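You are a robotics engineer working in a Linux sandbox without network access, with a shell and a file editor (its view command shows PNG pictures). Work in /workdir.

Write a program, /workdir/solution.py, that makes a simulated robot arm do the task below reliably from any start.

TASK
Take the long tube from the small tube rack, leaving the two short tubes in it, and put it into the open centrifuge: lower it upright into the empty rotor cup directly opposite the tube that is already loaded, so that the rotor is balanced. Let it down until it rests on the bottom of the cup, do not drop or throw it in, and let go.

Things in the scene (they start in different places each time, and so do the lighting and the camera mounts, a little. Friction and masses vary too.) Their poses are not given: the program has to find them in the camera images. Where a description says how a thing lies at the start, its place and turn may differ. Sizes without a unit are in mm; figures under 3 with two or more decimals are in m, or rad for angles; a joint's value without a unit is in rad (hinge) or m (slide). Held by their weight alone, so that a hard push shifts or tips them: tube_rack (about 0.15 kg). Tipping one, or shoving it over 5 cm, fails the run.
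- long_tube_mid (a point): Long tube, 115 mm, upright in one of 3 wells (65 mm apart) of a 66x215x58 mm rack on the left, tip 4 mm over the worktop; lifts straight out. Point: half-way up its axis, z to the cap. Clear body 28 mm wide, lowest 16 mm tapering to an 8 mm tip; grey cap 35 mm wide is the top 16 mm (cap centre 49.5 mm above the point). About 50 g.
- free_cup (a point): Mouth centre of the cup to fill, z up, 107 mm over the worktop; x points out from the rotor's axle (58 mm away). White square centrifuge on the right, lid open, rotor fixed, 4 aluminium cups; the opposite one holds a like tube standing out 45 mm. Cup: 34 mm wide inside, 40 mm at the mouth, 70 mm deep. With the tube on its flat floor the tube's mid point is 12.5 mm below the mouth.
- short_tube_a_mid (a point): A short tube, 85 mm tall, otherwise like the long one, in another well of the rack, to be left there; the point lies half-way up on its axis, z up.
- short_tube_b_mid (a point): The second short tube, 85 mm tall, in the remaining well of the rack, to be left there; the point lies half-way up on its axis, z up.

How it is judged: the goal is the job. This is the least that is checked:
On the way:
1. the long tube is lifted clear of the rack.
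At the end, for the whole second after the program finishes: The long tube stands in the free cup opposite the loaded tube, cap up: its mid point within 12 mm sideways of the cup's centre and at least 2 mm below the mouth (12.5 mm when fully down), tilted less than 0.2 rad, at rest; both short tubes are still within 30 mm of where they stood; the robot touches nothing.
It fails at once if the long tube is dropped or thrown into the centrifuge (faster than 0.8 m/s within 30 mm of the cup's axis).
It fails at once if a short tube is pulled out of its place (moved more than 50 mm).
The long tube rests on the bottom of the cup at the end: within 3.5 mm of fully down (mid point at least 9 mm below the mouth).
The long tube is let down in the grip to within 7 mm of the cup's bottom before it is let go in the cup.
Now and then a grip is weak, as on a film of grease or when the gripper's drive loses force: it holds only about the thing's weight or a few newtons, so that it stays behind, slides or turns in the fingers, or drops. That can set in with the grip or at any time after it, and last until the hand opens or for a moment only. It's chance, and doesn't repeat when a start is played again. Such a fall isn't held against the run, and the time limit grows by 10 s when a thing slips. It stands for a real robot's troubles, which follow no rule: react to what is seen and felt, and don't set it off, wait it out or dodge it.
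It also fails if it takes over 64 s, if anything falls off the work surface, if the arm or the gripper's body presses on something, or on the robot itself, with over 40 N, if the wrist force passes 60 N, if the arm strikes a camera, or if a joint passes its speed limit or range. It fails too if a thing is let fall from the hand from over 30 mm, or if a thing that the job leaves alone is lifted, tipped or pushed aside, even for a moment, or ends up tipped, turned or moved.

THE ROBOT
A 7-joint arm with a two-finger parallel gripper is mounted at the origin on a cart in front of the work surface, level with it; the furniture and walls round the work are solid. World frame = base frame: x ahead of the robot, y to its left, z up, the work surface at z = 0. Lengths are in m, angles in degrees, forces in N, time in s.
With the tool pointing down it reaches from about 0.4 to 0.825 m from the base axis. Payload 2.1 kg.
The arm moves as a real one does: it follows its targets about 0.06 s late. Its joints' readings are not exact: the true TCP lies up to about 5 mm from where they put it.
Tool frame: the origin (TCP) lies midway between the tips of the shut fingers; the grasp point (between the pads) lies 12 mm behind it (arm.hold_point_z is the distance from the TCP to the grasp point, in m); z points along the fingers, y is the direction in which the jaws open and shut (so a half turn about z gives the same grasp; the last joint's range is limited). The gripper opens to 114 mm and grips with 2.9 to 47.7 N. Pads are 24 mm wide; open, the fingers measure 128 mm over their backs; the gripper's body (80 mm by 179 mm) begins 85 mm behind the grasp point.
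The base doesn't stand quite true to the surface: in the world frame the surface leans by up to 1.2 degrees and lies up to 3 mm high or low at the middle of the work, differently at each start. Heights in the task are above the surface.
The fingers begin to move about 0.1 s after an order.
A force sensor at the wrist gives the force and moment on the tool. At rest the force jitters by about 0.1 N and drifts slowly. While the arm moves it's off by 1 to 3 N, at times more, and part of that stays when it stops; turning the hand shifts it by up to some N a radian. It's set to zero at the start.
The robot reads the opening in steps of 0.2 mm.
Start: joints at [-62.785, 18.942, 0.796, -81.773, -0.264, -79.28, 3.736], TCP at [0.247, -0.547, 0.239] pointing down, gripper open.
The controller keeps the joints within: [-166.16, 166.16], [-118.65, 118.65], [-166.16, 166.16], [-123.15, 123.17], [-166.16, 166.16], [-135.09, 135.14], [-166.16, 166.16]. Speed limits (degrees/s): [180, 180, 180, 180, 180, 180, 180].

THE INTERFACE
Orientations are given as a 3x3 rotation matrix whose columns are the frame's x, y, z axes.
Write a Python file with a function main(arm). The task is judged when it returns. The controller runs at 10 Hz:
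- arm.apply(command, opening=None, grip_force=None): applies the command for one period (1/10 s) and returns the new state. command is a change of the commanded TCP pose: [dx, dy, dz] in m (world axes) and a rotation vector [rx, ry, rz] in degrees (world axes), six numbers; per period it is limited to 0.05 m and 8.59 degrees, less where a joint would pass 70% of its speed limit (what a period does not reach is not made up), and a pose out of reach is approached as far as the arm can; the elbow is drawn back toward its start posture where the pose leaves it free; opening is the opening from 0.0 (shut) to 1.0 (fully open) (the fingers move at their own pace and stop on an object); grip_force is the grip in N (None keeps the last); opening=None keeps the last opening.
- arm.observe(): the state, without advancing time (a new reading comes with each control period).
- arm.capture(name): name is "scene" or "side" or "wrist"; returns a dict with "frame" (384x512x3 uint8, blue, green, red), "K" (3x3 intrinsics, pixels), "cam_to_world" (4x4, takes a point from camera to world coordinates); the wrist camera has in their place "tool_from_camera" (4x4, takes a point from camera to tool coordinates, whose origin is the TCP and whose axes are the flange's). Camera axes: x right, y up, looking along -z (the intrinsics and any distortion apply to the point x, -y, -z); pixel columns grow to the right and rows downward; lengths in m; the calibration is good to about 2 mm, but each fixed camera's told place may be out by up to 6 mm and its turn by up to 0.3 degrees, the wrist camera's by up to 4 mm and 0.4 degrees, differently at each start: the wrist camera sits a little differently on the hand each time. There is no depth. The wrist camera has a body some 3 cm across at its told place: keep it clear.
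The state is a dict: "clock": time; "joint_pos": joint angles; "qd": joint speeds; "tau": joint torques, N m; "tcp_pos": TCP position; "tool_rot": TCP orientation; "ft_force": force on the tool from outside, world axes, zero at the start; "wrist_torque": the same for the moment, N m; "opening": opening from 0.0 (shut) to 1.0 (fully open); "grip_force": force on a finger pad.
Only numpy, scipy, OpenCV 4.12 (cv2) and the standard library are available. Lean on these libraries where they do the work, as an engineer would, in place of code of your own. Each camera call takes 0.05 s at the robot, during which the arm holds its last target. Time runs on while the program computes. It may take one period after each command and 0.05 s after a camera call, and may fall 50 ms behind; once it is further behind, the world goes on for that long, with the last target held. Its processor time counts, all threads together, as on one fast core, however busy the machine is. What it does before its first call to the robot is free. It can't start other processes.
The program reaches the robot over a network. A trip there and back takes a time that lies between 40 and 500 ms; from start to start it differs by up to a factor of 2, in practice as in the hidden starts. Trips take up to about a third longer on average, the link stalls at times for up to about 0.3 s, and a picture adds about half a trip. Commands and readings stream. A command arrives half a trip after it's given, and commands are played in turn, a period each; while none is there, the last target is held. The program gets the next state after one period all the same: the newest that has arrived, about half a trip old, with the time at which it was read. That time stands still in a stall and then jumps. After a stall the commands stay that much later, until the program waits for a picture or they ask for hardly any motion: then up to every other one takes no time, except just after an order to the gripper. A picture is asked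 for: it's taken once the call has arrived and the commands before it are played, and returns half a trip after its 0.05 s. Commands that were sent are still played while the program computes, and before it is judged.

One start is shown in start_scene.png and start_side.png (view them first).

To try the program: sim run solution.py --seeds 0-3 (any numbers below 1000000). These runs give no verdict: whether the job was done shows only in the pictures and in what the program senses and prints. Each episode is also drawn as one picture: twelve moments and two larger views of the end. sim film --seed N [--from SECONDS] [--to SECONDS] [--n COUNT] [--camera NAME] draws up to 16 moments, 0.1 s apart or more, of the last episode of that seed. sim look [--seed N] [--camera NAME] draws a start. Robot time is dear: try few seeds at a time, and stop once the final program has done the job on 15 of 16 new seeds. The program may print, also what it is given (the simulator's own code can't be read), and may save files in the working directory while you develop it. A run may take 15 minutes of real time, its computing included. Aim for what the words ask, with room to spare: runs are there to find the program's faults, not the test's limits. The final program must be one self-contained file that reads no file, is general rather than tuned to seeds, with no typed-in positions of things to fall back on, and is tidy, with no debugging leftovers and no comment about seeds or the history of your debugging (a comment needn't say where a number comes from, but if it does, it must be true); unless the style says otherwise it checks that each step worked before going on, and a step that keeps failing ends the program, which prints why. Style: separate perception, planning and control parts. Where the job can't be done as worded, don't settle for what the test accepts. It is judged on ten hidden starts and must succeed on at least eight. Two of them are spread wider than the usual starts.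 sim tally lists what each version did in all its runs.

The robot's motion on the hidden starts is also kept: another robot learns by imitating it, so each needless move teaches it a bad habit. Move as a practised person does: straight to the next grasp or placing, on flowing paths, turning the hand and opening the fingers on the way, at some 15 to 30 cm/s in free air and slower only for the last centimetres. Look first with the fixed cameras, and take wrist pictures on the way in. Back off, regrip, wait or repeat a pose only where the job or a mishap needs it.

View /workdir/start_scene.png

View /workdir/start_side.png

```bash
cd /workdir; ls -la; sim --help; sim run --help; sim look --help; sim film --help; nproc; python3 -c "import cv2,scipy,numpy;print(cv2.__version__,scipy.__version__,numpy.__version__)"
```

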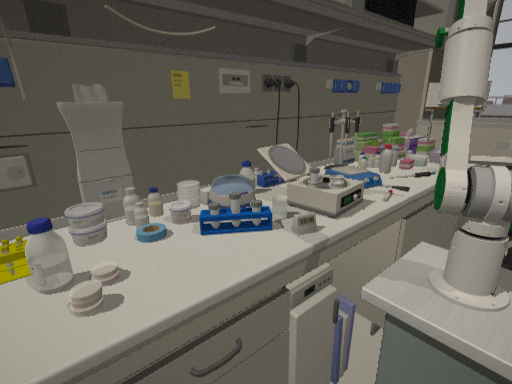

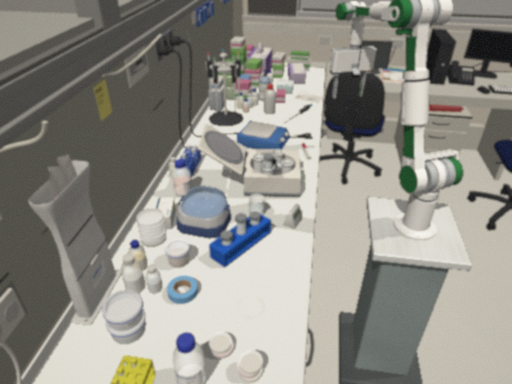

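```text
total 632
drwxr-xr-x  3 agent agent   4096 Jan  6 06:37 .
drwxr-xr-x 23 root  root    4096 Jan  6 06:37 ..
drwxr-xr-x  2 agent agent   4096 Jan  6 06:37 pics
-rw-r--r--  1 agent agent 311832 Jan  1  1970 start_scene.png
-rw-r--r--  1 agent agent 316344 Jan  1  1970 start_side.png
usage: sim [-h] {run,look,film,tally} ...

positional arguments:
  {run,look,film,tally}

options:
  -h, --help            show this help message and exit
usage: sim run [-h] [--seeds SEEDS] [--film] program

positional arguments:
  program

options:
  -h, --help     show this help message and exit
  --seeds SEEDS
  --film
usage: sim look [-h] [--seed SEED] [--camera CAMERA]

options:
  -h, --help       show this help message and exit
  --seed SEED
  --camera CAMERA
usage: sim film [-h] [--seed SEED] [--from START] [--to STOP] [--n N]
                [--camera CAMERA]

options:
  -h, --help       show this help message and exit
  --seed SEED
  --from START
  --to STOP
  --n N
  --camera CAMERA
4
4.12.0 1.16.1 2.3.5
```

```bash
cd /workdir; mkdir -p data; cat > grab.py <<'E'
import numpy as np, cv2, pickle, glob
def main(arm):
    s=arm.observe(); print(s)
    d={n:arm.capture(n) for n in ("scene","side","wrist")}
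    d['state']=s
    for n in ("scene","side","wrist"):
        print(n,{k:np.round(v,4) for k,v in d[n].items() if k!='frame'})
    print([a for a in dir(arm) if not a.startswith('_')], arm.hold_point_z)
    i=len(glob.glob('data/g*.pkl'))
    pickle.dump(d,open(f'data/g{i}.pkl','wb'))
E
sim run grab.py --seeds 0-0; ls data pics
```

```text
seed 0: ran (2.84 s)
  peaks (forces smoothed over 0.04 s; joint_speed as a share of its limit): {'wrist_N': 0.16, 'joint_speed': 0.0}
  printed:
    {'clock': 0.0, 'joint_pos': array([-62.72152573,  19.17886055,   0.99139306, -81.7782084 ,
            -0.26524703, -79.14415018,   3.81512108]), 'qd': array([ 0.01483198, -0.04567227,  0.01285394,  0.00942819,  0.10790275,
           -0.01062167, -0.06143783]), 'tau': array([-5.53545550e-02, -1.88795218e+01, -9.48156670e-01,  1.25615194e+01,
           -5.78060282e-01,  2.01366607e-03,  2.16074571e-02]), 'tcp_pos': array([ 0.24956758, -0.54684632,  0.23591174]), 'tool_rot': array([[ 4.13902213e-01, -9.10321329e-01,  1.90057810e-04],
           [-9.10319591e-01, -4.13900994e-01,  2.05180685e-03],
           [-1.78913843e-03, -1.02226074e-03, -9.99997877e-01]]), 'ft_force': array([0., 0., 0.]), 'wrist_torque': array([-0.00334777, -0.00216546, -0.00503558]), 'grip_force': 0.0, 'opening': 0.9995332041571252}
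    scene {'K': array([[280.6005,   0.    , 261.5857],
           [  0.    , 280.6005, 194.2378],
           [  0.    ,   0.    ,   1.    ]]), 'cam_to_world': array([[-0.6839,  0.2067, -0.6997, -0.0963],
           [-0.7288, -0.2381,  0.642 ,  0.6387],
           [-0.0338,  0.949 ,  0.3135,  0.3861],
           [ 0.    ,  0.    ,  0.    ,  1.    ]])}
    side {'K': array([[405.1245,   0.    , 256.0671],
           [  0.    , 405.1245, 194.8451],
           [  0.    ,   0.    ,   1.    ]]), 'cam_to_world': array([[-0.9898,  0.0731, -0.1224,  0.3659],
           [-0.1421, -0.5775,  0.804 ,  1.1503],
           [-0.0119,  0.8131,  0.5819,  0.8894],
           [ 0.    ,  0.    ,  0.    ,  1.    ]])}
    wrist {'K': array([[330.2317,   0.    , 252.9732],
           [  0.    , 330.2317, 185.969 ],
           [  0.    ,   0.    ,   1.    ]]), 'tool_from_camera': array([[ 1.000e-04,  9.750e-01,  2.222e-01,  6.560e-02],
           [ 1.000e+00, -2.000e-04,  4.000e-04,  1.220e-02],
           [ 5.000e-04,  2.222e-01, -9.750e-01, -1.782e-01],
           [ 0.000e+00,  0.000e+00,  0.000e+00,  1.000e+00]])}
    ['MotionError', 'apply', 'capture', 'hold_point_z', 'observe'] 0.0115
1 run
data:
g0.pkl

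pics:
```

```bash
cd /workdir; sim run grab.py --seeds 1-11 | grep -E "^seed|K'" ; ls data pics; sim look --seed 1 --camera side; sim tally
```

```text
seed 1: ran (2.8 s)
    scene {'K': array([[280.6005,   0.    , 261.5857],
    side {'K': array([[405.1245,   0.    , 256.0671],
    wrist {'K': array([[330.2317,   0.    , 252.9732],
seed 2: ran (2.56 s)
    scene {'K': array([[280.6005,   0.    , 261.5857],
    side {'K': array([[405.1245,   0.    , 256.0671],
    wrist {'K': array([[330.2317,   0.    , 252.9732],
seed 3: ran (2.74 s)
    scene {'K': array([[280.6005,   0.    , 261.5857],
    side {'K': array([[405.1245,   0.    , 256.0671],
    wrist {'K': array([[330.2317,   0.    , 252.9732],
seed 4: ran (2.24 s)
    scene {'K': array([[280.6005,   0.    , 261.5857],
    side {'K': array([[405.1245,   0.    , 256.0671],
    wrist {'K': array([[330.2317,   0.    , 252.9732],
seed 5: ran (2.85 s)
    scene {'K': array([[280.6005,   0.    , 261.5857],
    side {'K': array([[405.1245,   0.    , 256.0671],
    wrist {'K': array([[330.2317,   0.    , 252.9732],
seed 6: ran (2.42 s)
    scene {'K': array([[280.6005,   0.    , 261.5857],
    side {'K': array([[405.1245,   0.    , 256.0671],
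    wrist {'K': array([[330.2317,   0.    , 252.9732],
seed 7: ran (2.76 s)
    scene {'K': array([[280.6005,   0.    , 261.5857],
    side {'K': array([[405.1245,   0.    , 256.0671],
    wrist {'K': array([[330.2317,   0.    , 252.9732],
seed 8: ran (2.37 s)
    scene {'K': array([[280.6005,   0.    , 261.5857],
    side {'K': array([[405.1245,   0.    , 256.0671],
    wrist {'K': array([[330.2317,   0.    , 252.9732],
seed 9: ran (2.53 s)
    scene {'K': array([[280.6005,   0.    , 261.5857],
    side {'K': array([[405.1245,   0.    , 256.0671],
    wrist {'K': array([[330.2317,   0.    , 252.9732],
seed 10: ran (2.56 s)
    scene {'K': array([[280.6005,   0.    , 261.5857],
    side {'K': array([[405.1245,   0.    , 256.0671],
    wrist {'K': array([[330.2317,   0.    , 252.9732],
seed 11: ran (2.83 s)
    scene {'K': array([[280.6005,   0.    , 261.5857],
    side {'K': array([[405.1245,   0.    , 256.0671],
    wrist {'K': array([[330.2317,   0.    , 252.9732],
data:
g0.pkl
g1.pkl
g10.pkl
g11.pkl
g2.pkl
g3.pkl
g4.pkl
g5.pkl
g6.pkl
g7.pkl
g8.pkl
g9.pkl

pics:
picture: /workdir/pics/look_1.png
version 1, grab.py: 12 runs, on seeds 0-11; peak wrist force 1 N, highest fall 0 mm, largest shift of a thing to be left alone 0 mm
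The program as it stands hasn't run.
```

```bash
cd /workdir; cat > mos.py <<'E'
import pickle,cv2,numpy as np
for n,(x0,y0,x1,y1) in (("scene",(170,130,400,260)),("side",(170,110,330,290))):
    t=[]
    for i in range(12):
        d=pickle.load(open(f'data/g{i}.pkl','rb'))
        t.append(cv2.resize(d[n]['frame'][y0:y1,x0:x1],None,fx=2.6,fy=2.6,interpolation=cv2.INTER_CUBIC))
        print(n,i,np.round(d[n]['cam_to_world'][:3,3],3),np.round(d[n]['cam_to_world'][:3,2],3))
    c=3 if n=='scene' else 4
    cv2.imwrite(f'm_{n}.png',np.vstack([np.hstack(t[i:i+c]) for i in range(0,12,c)]))
cv2.imwrite('w.png',d['wrist']['frame'])
E
python3 mos.py
```

View /workdir/m_scene.png

View /workdir/m_side.png

View /workdir/w.png

```text
scene 0 [-0.096  0.639  0.386] [-0.7    0.642  0.313]
scene 1 [-0.102  0.637  0.39 ] [-0.708  0.627  0.324]
scene 2 [-0.074  0.662  0.389] [-0.714  0.622  0.323]
scene 3 [-0.099  0.652  0.378] [-0.723  0.625  0.296]
scene 4 [-0.08   0.667  0.41 ] [-0.696  0.635  0.336]
scene 5 [-0.073  0.669  0.416] [-0.702  0.637  0.32 ]
scene 6 [-0.114  0.644  0.378] [-0.729  0.627  0.274]
scene 7 [-0.089  0.664  0.388] [-0.728  0.623  0.286]
scene 8 [-0.109  0.663  0.401] [-0.726  0.621  0.296]
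scene 9 [-0.095  0.678  0.381] [-0.686  0.671  0.279]
scene 10 [-0.112  0.669  0.387] [-0.718  0.623  0.309]
scene 11 [-0.104  0.661  0.391] [-0.717  0.624  0.311]
side 0 [0.366 1.15  0.889] [-0.122  0.804  0.582]
side 1 [0.385 1.148 0.907] [-0.128  0.791  0.598]
side 2 [0.398 1.166 0.899] [-0.095  0.804  0.587]
side 3 [0.348 1.152 0.89 ] [-0.144  0.793  0.592]
side 4 [0.383 1.17  0.9  ] [-0.124  0.809  0.574]
side 5 [0.381 1.152 0.907] [-0.116  0.789  0.604]
side 6 [0.359 1.127 0.886] [-0.134  0.798  0.587]
side 7 [0.394 1.14  0.901] [-0.105  0.788  0.607]
side 8 [0.4   1.17  0.891] [-0.114  0.804  0.584]
side 9 [0.396 1.147 0.876] [-0.121  0.796  0.593]
side 10 [0.364 1.163 0.869] [-0.137  0.809  0.572]
side 11 [0.392 1.174 0.886] [-0.104  0.808  0.58 ]
```

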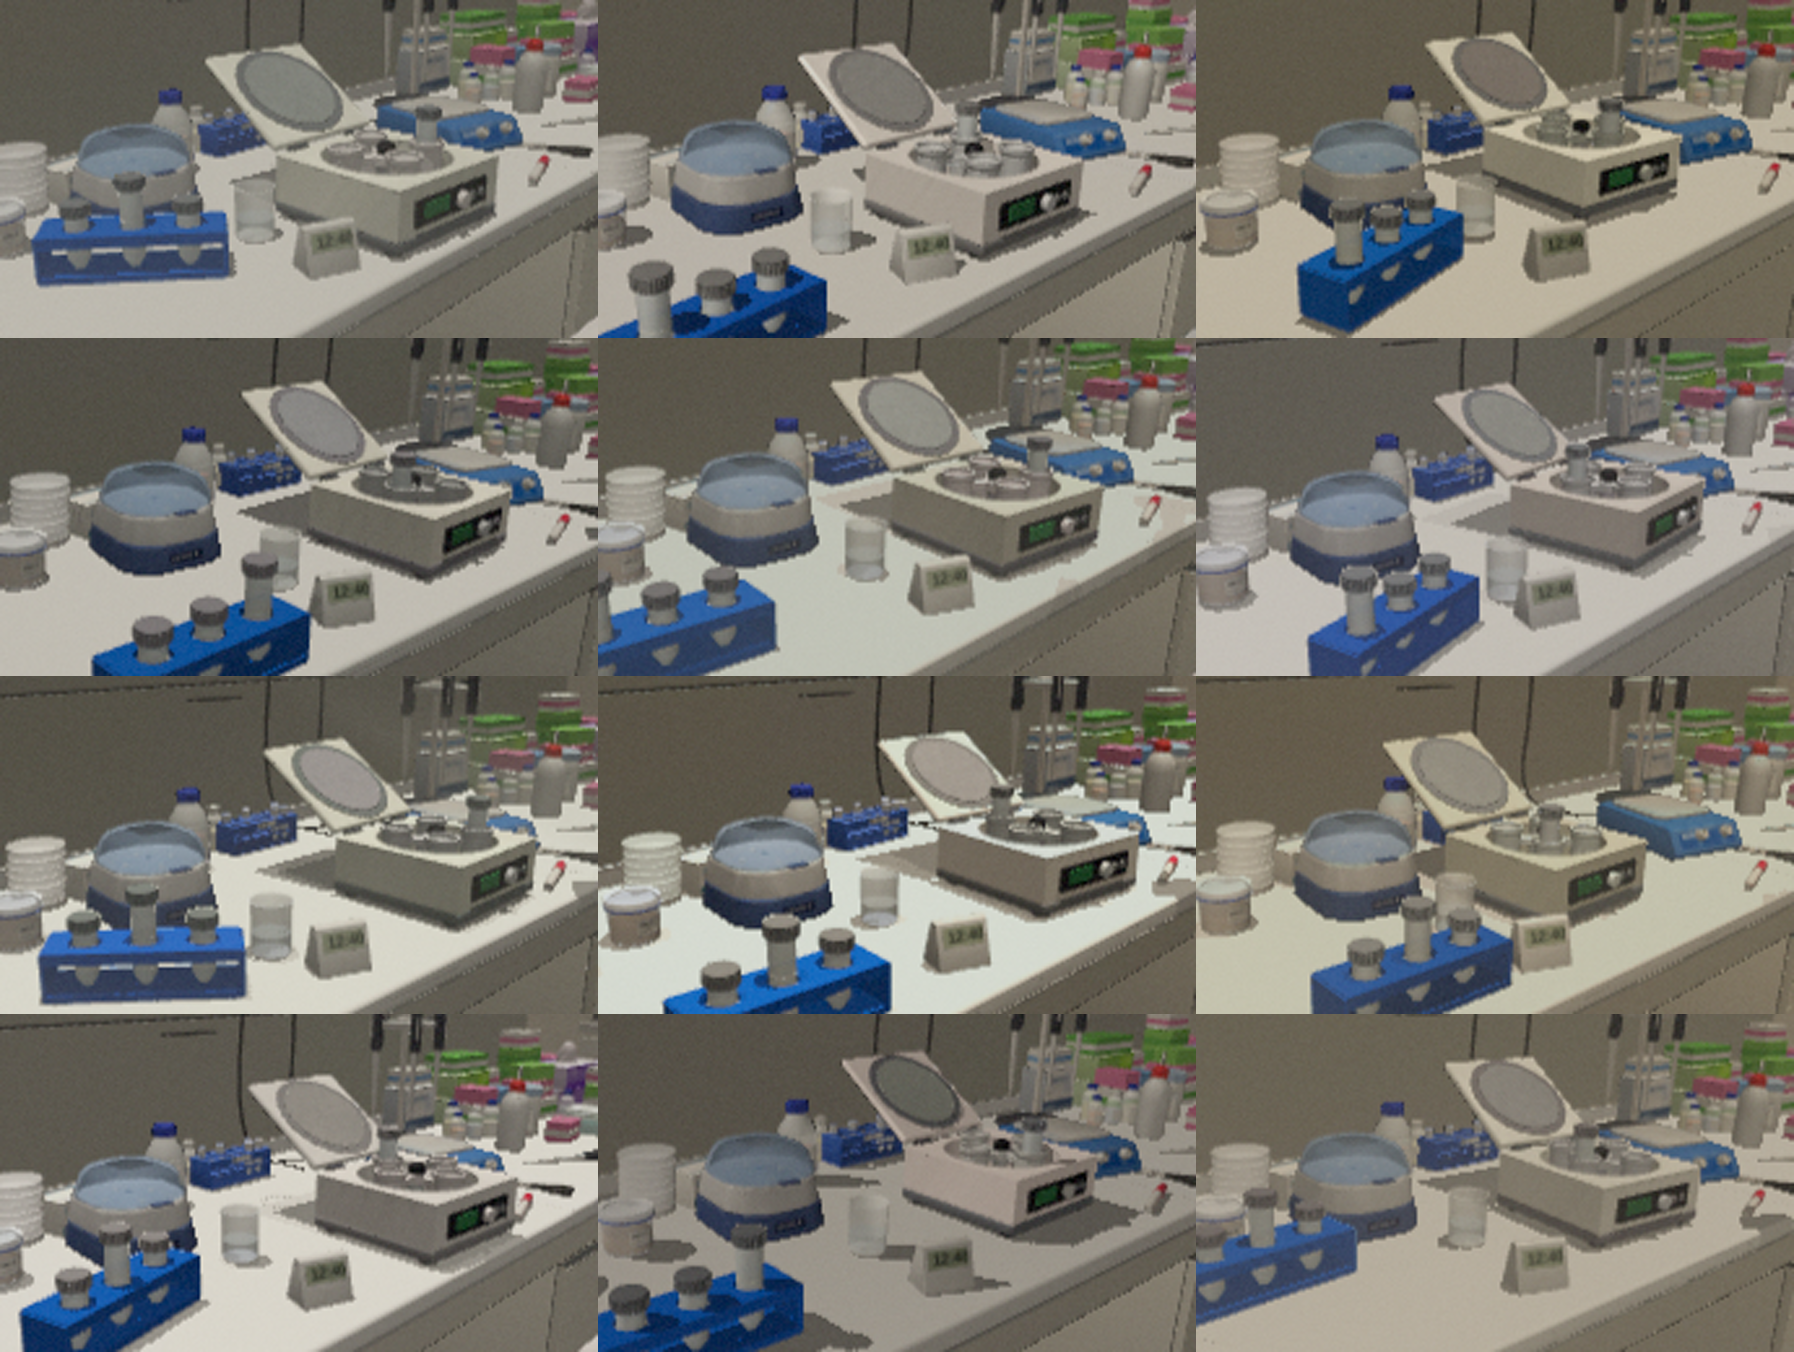

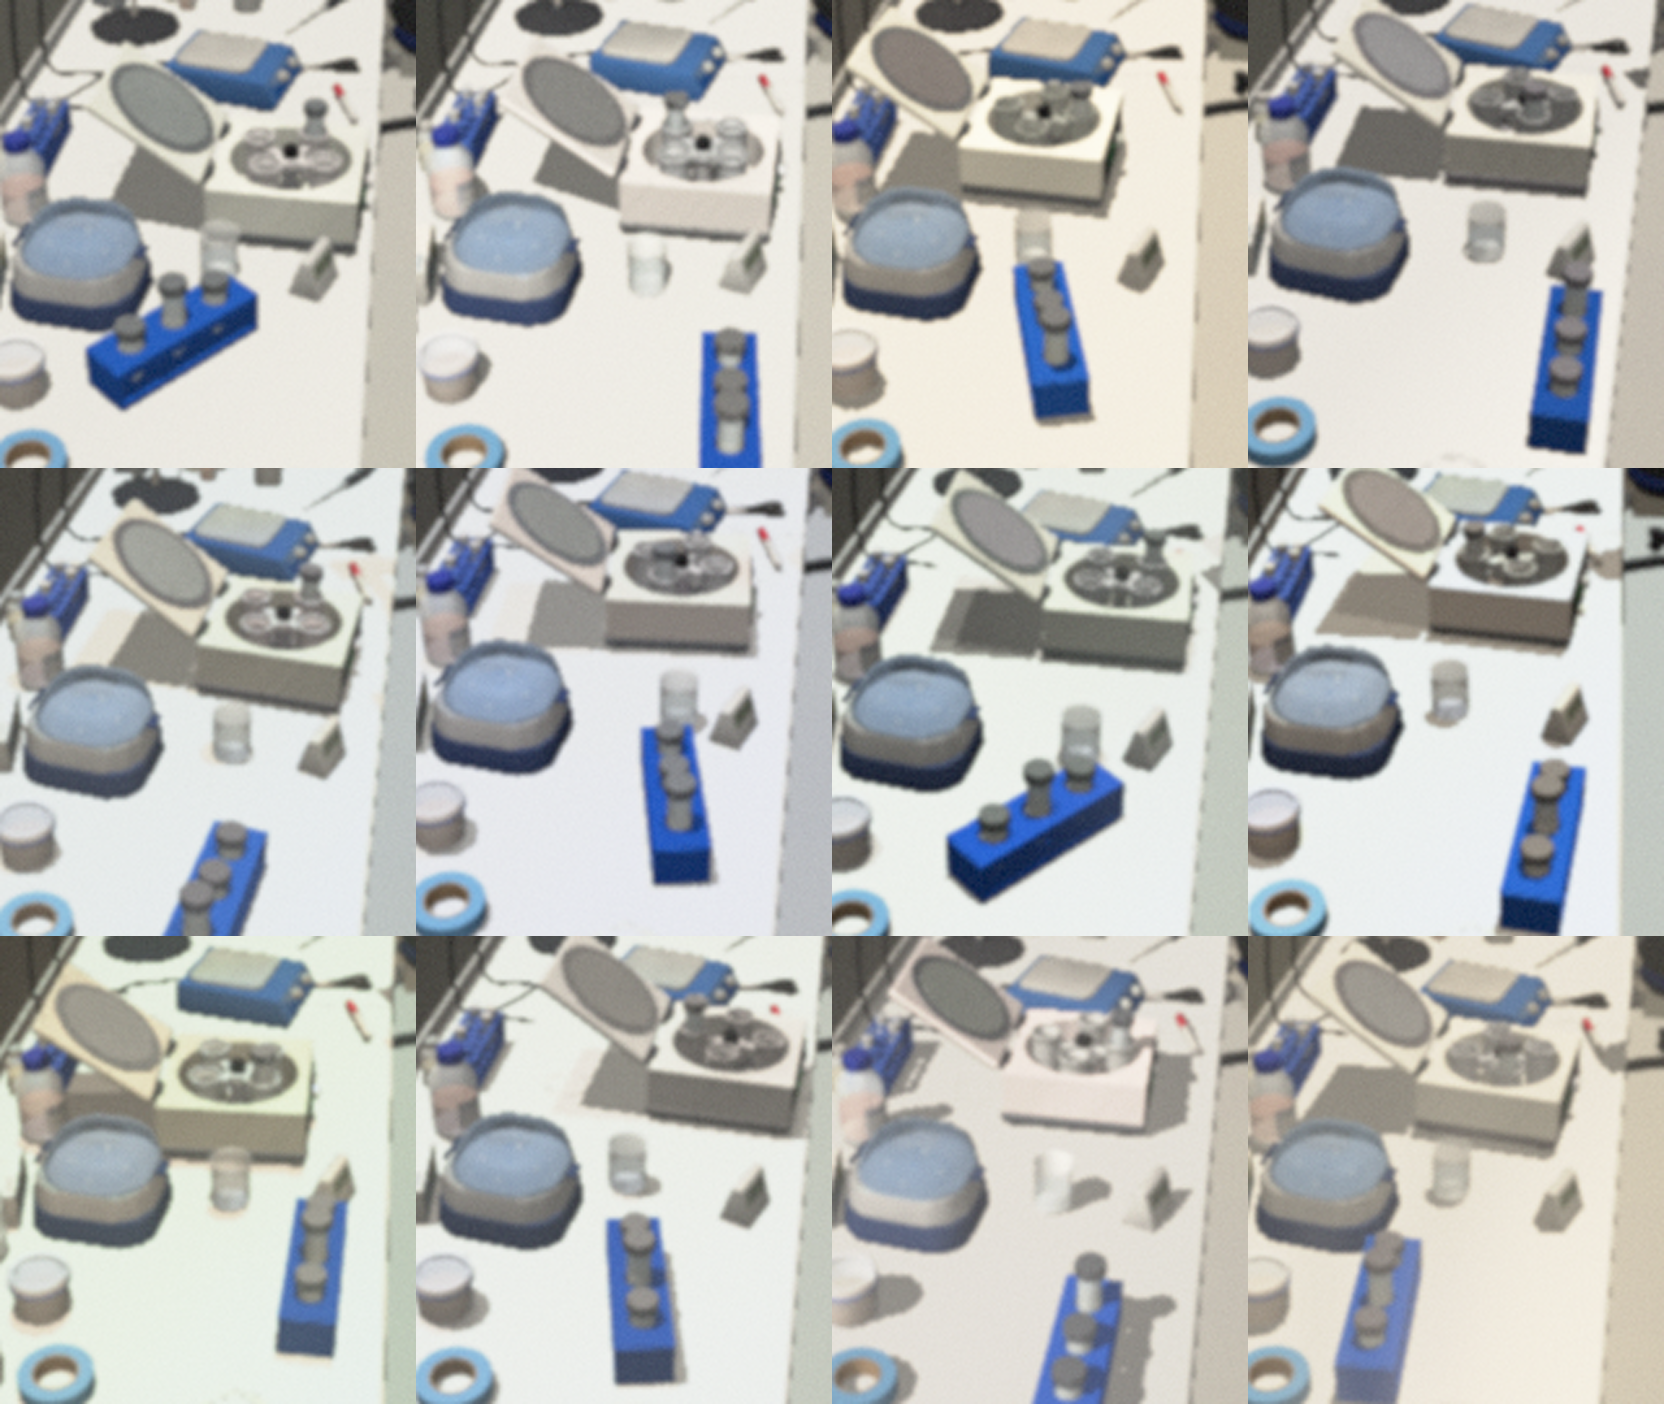

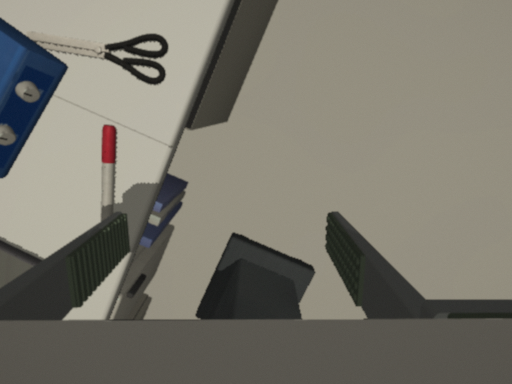

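```bash
cd /workdir; cat > ortho.py <<'E'
import pickle,cv2,numpy as np
def proj(c,P,T=None):
    T=c['cam_to_world'] if T is None else T
    q=(P-T[:3,3])@T[:3,:3]*[1,-1,-1]
    q=q@c['K'].T
    return q[...,:2]/q[...,2:]
if __name__=='__main__':
  rows=[]
  for i in (0,1,2,7):
    d=pickle.load(open(f'data/g{i}.pkl','rb'))
    t=[]
    for n,z in (('side',0.1),('side',0.0)):
        X,Y=np.meshgrid(np.arange(0.95,0.25,-0.0015),np.arange(0.6,-0.6,-0.0015),indexing='ij')
        uv=proj(d[n],np.dstack([X,Y,0*X+z])).astype(np.float32)
        im=cv2.remap(d[n]['frame'],uv[...,0],uv[...,1],cv2.INTER_CUBIC)
        for x in np.arange(.3,.95,.1):
            for y in np.arange(-.5,.6,.1):
                cv2.circle(im,(int((0.6-y)/.0015),int((.95-x)/.0015)),2,(0,0,255) if abs(y)>.01 and abs(x-.5)>.01 else (0,255,0),-1)
        t.append(im)
    rows.append(np.hstack(t))
  cv2.imwrite('o.png',np.vstack(rows))
E
python3 ortho.py
```

View /workdir/o.png

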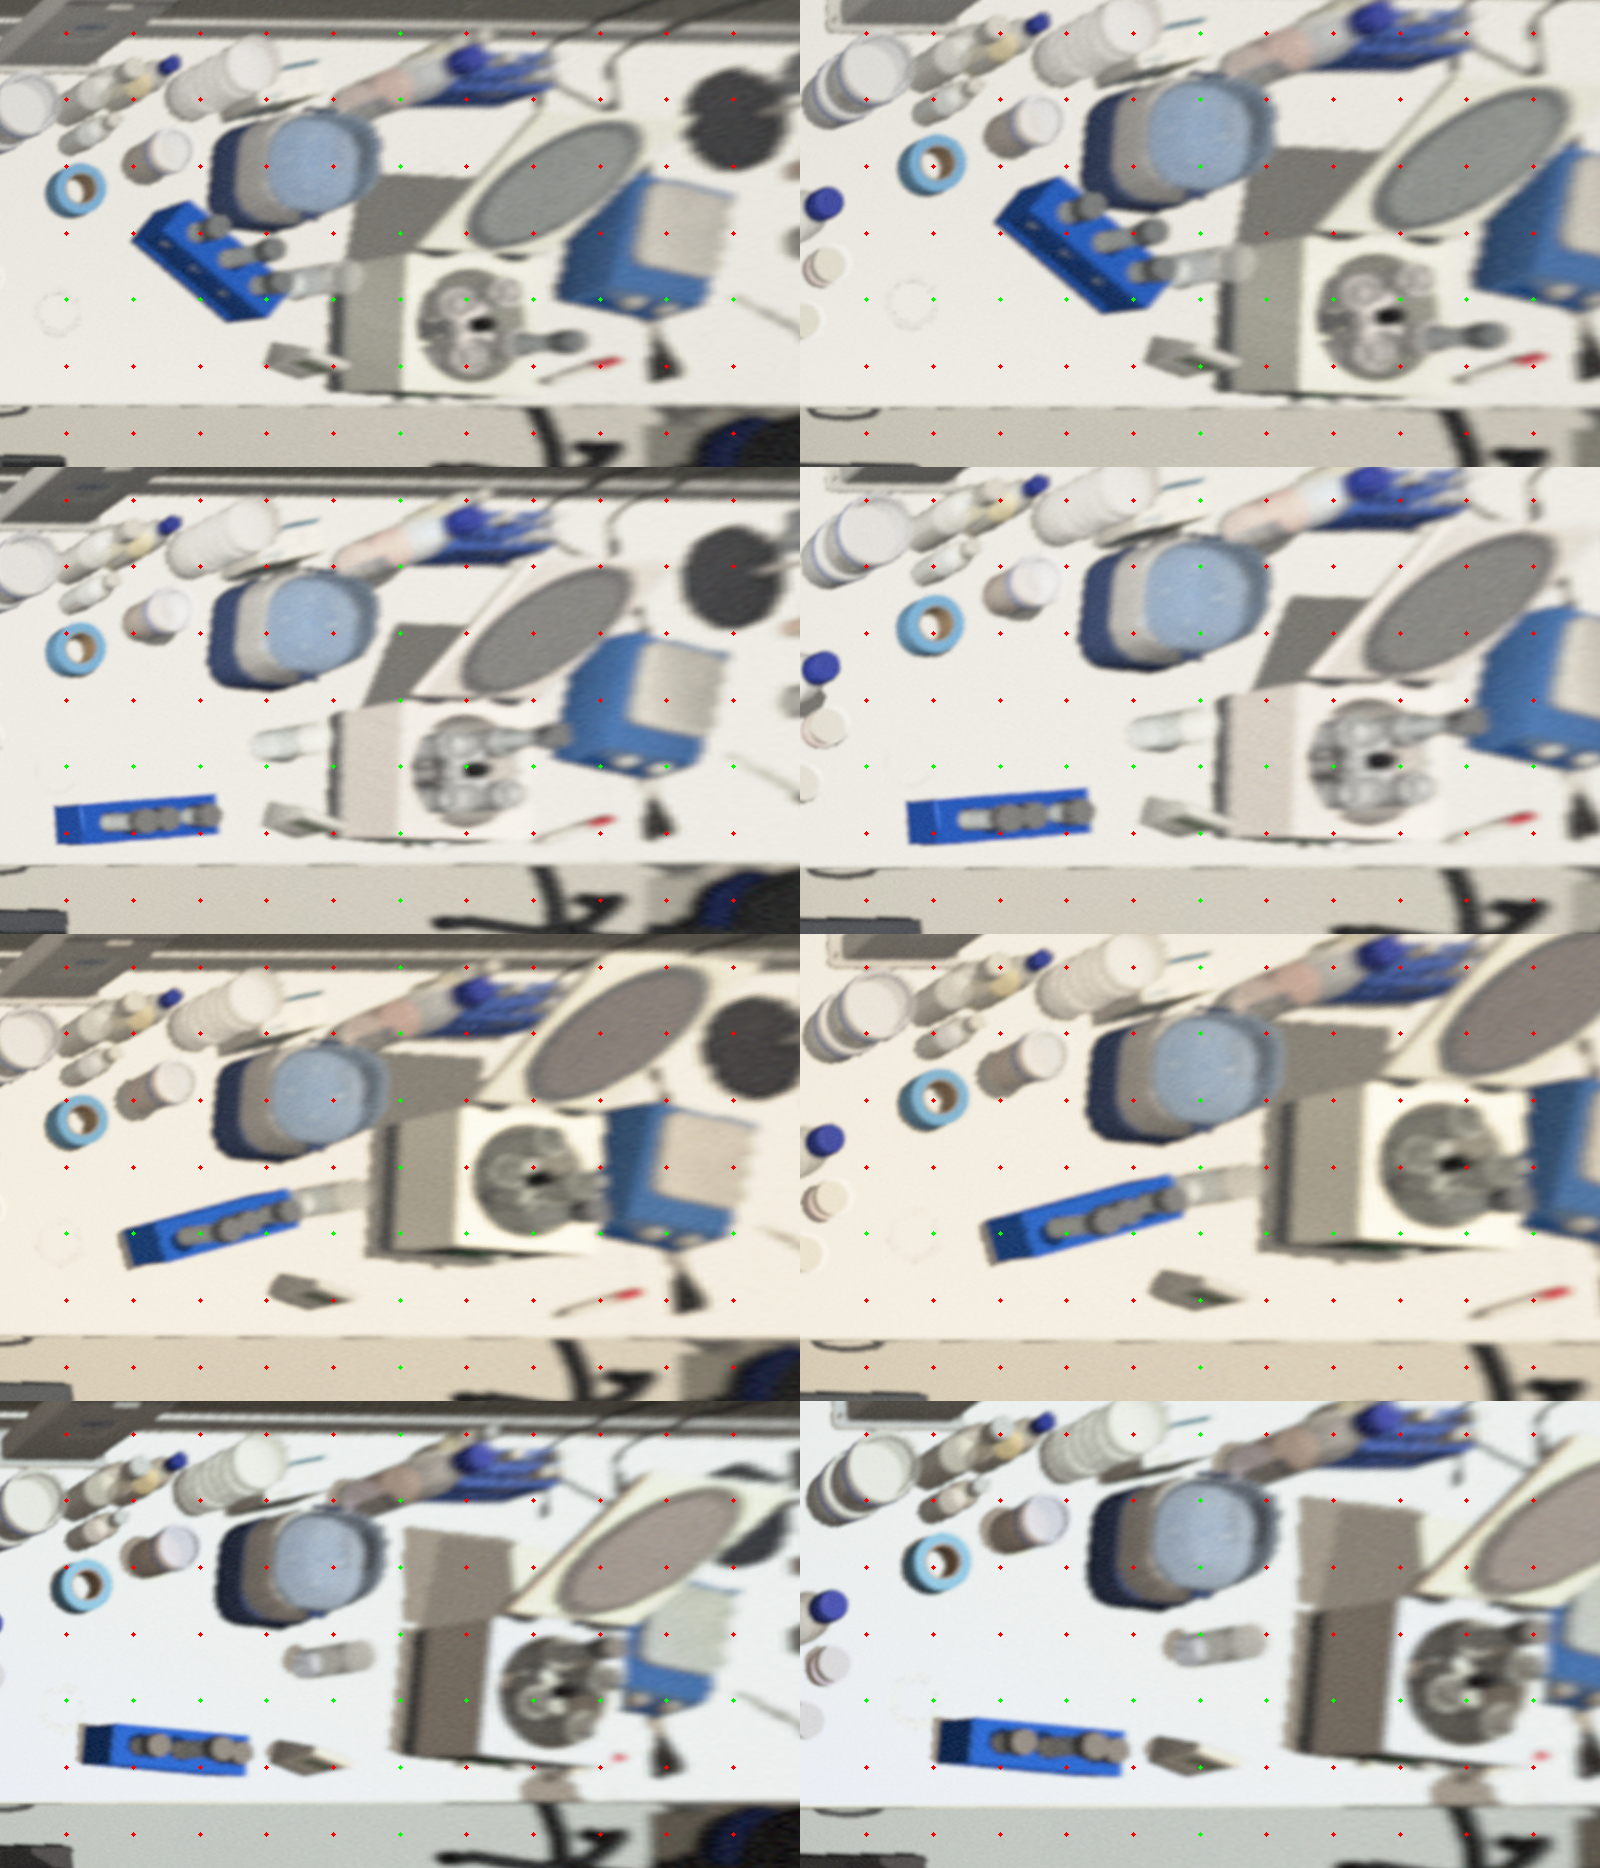

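```bash
cd /workdir; cat > coarse.py <<'E'
import pickle,cv2,numpy as np,time
from ortho import proj
RES=0.002
def ortho(c,img,z,x0,x1,y0,y1):
    X,Y=np.meshgrid(np.arange(x0,x1,RES),np.arange(y0,y1,RES),indexing='ij')
    uv=proj(c,np.dstack([X,Y,0*X+z])).astype(np.float32)
    return cv2.remap(img,uv[...,0],uv[...,1],cv2.INTER_LINEAR)
def blue(f):
    f=cv2.GaussianBlur(f.astype(np.float32),(0,0),0.7)
    return (f[...,0]-f[...,2])/(f[...,0]+f[...,2]+10)
def rack(d):
    hull=None
    for n in('scene','side'):
        b=np.clip((blue(d[n]['frame'])-.15)/.2,0,1)
        for z in (0.005,0.03,0.055):
            o=ortho(d[n],b,z,.25,.85,-.05,.65)
            hull=o if hull is None else hull+o
    hull/=6
    best=(-9,)
    g=np.mgrid[-65:66,-65:66]*RES
    for a in np.radians(np.arange(0,180,5)):
        u=abs(g[0]*np.cos(a)+g[1]*np.sin(a));v=abs(-g[0]*np.sin(a)+g[1]*np.cos(a))
        ins=(u<.1075)&(v<.033); out=(u<.1225)&(v<.048)&~ins
        s=cv2.filter2D(hull,-1,(ins/ins.sum()-.6*out/out.sum()).astype(np.float32))
        _,m,_,l=cv2.minMaxLoc(s)
        if m>best[0]: best=(m,.25+l[1]*RES,-.05+l[0]*RES,a)
    return best,hull
def fuge(d,z=.098,R=.083):
    tot=0
    g=np.mgrid[-50:51,-50:51]*RES; r=np.hypot(*g)+1e-9
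    w=np.exp(-.5*((r-R)/.003)**2); w/=w.sum()
    for n in('side',):
        o=ortho(d[n],np.log(cv2.cvtColor(d[n]['frame'],cv2.COLOR_BGR2GRAY).astype(np.float32)+10),z,.25,.85,-.55,.15)
        gx=cv2.Sobel(o,-1,0,1)/8;gy=cv2.Sobel(o,-1,1,0)/8
        m=np.hypot(gx,gy)+.015
        tot=tot+cv2.filter2D(gx/m,-1,(w*g[0]/r).astype(np.float32))+cv2.filter2D(gy/m,-1,(w*g[1]/r).astype(np.float32))
    _,m,_,l=cv2.minMaxLoc(tot)
    t=tot.copy();cv2.circle(t,l,20,0,-1)
    return m,.25+l[1]*RES,-.55+l[0]*RES,t.max()
if __name__=='__main__':
  t=[]
  for i in range(12):
    d=pickle.load(open(f'data/g{i}.pkl','rb'))
    t0=time.process_time();b,h=rack(d);t1=time.process_time();f=fuge(d)
    print(i,np.round(b,3),np.round(f,3),round(t1-t0,2),round(time.process_time()-t1,2));t.append(h*255)
  cv2.imwrite('o.png',np.vstack([np.hstack(t[i:i+4]) for i in (0,4,8)]))
E
python3 coarse.py
cat > survey.py <<'E'
import numpy as np, cv2, pickle, glob
from scipy.spatial.transform import Rotation as Ro
RES=0.002
E
sed -n '/^def proj/,/^if __name/p' ortho.py | head -n -1 >> survey.py
sed -n '/^def ortho/,/^if __name/p' coarse.py | head -n -1 >> survey.py
cat >> survey.py <<'E'
def main(arm):
    s=arm.observe()
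    d={n:arm.capture(n) for n in ("scene","side")}
    print('t',arm.observe()['clock'])
    (_,rx,ry,ra),_=rack(d); _,cx,cy,_=fuge(d)
    p=s['tcp_pos'].copy(); R=s['tool_rot'].copy()
    d['w']=[]; d['log']=[]
    def go(q,yaw=-70,op=None):
        nonlocal p,R
        a=np.radians(yaw);Rt=np.array([[np.cos(a),np.sin(a),0],[np.sin(a),-np.cos(a),0],[0,0,-1]])
        q=np.array(q);rv=Ro.from_matrix(Rt@R.T).as_rotvec(degrees=True)
        n=max(5,int(np.linalg.norm(q-p)/.018)+2)
        w=np.diff(.5-.5*np.cos(np.linspace(0,np.pi,n+1)))
        for k in w:
            st=arm.apply(np.r_[(q-p)*k,rv*k],opening=op); d['log'].append((st,k))
        p=q;R=Rt
        t=st['clock']
        c=arm.capture('wrist'); c['s0']=arm.observe()
        for k in range(3): st=arm.apply(np.zeros(6))
        c['s1']=st
        d['w'].append(c)
        print(round(t,2),round(c['s0']['clock'],2),round(st['clock'],2),np.round((c['s0']['tcp_pos']-p)*1e3,1),np.round((st['tcp_pos']-p)*1e3,1),np.round(st['ft_force'],1),np.round(st['joint_pos']))
    go([cx-.03,cy-.1,.33],op=.55)
    go([cx-.02,cy+.05,.28])
    go([cx-.02,cy+.05,.21])
    go([rx-.02,ry-.08,.26])
    go([rx,ry,.19])
    go([rx,ry,.15],op=0.)
    go([rx,ry,.155],op=0.)
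    i=len(glob.glob('data/s*.pkl'))
    pickle.dump(d,open(f'data/s{i}.pkl','wb'))
E
```

View /workdir/o.png

```text
0 [0.419 0.57  0.208 0.873] [ 0.689  0.462 -0.11   0.58 ] 0.8 0.05
1 [0.443 0.422 0.352 1.658] [ 0.61   0.496 -0.102  0.481] 0.8 0.06
2 [0.478 0.514 0.222 1.833] [ 0.697  0.58  -0.198  0.406] 0.83 0.06
3 [0.481 0.398 0.278 1.571] [ 0.779  0.518 -0.214  0.396] 0.81 0.05
4 [0.429 0.508 0.364 1.484] [ 0.708  0.504 -0.162  0.362] 0.82 0.05
5 [0.464 0.472 0.24  1.745] [ 0.705  0.524 -0.222  0.359] 0.8 0.06
6 [0.436 0.526 0.24  0.873] [ 0.729  0.492 -0.238  0.505] 0.8 0.05
7 [0.491 0.432 0.306 1.484] [ 0.709  0.514 -0.234  0.425] 0.78 0.05
8 [0.341 0.43  0.218 1.571] [ 0.709  0.566 -0.136  0.334] 0.8 0.07
9 [0.394 0.522 0.276 1.833] [ 0.714  0.476 -0.21   0.514] 0.84 0.05
10 [0.384 0.476 0.392 1.571] [ 0.397  0.562 -0.222  0.302] 0.79 0.05
11 [0.224 0.608 0.304 1.658] [ 0.686  0.53  -0.186  0.296] 0.79 0.05
[ WARN:0@10.262] global loadsave.cpp:1063 imwrite_ Unsupported depth image for selected encoder is fallbacked to CV_8U.
```

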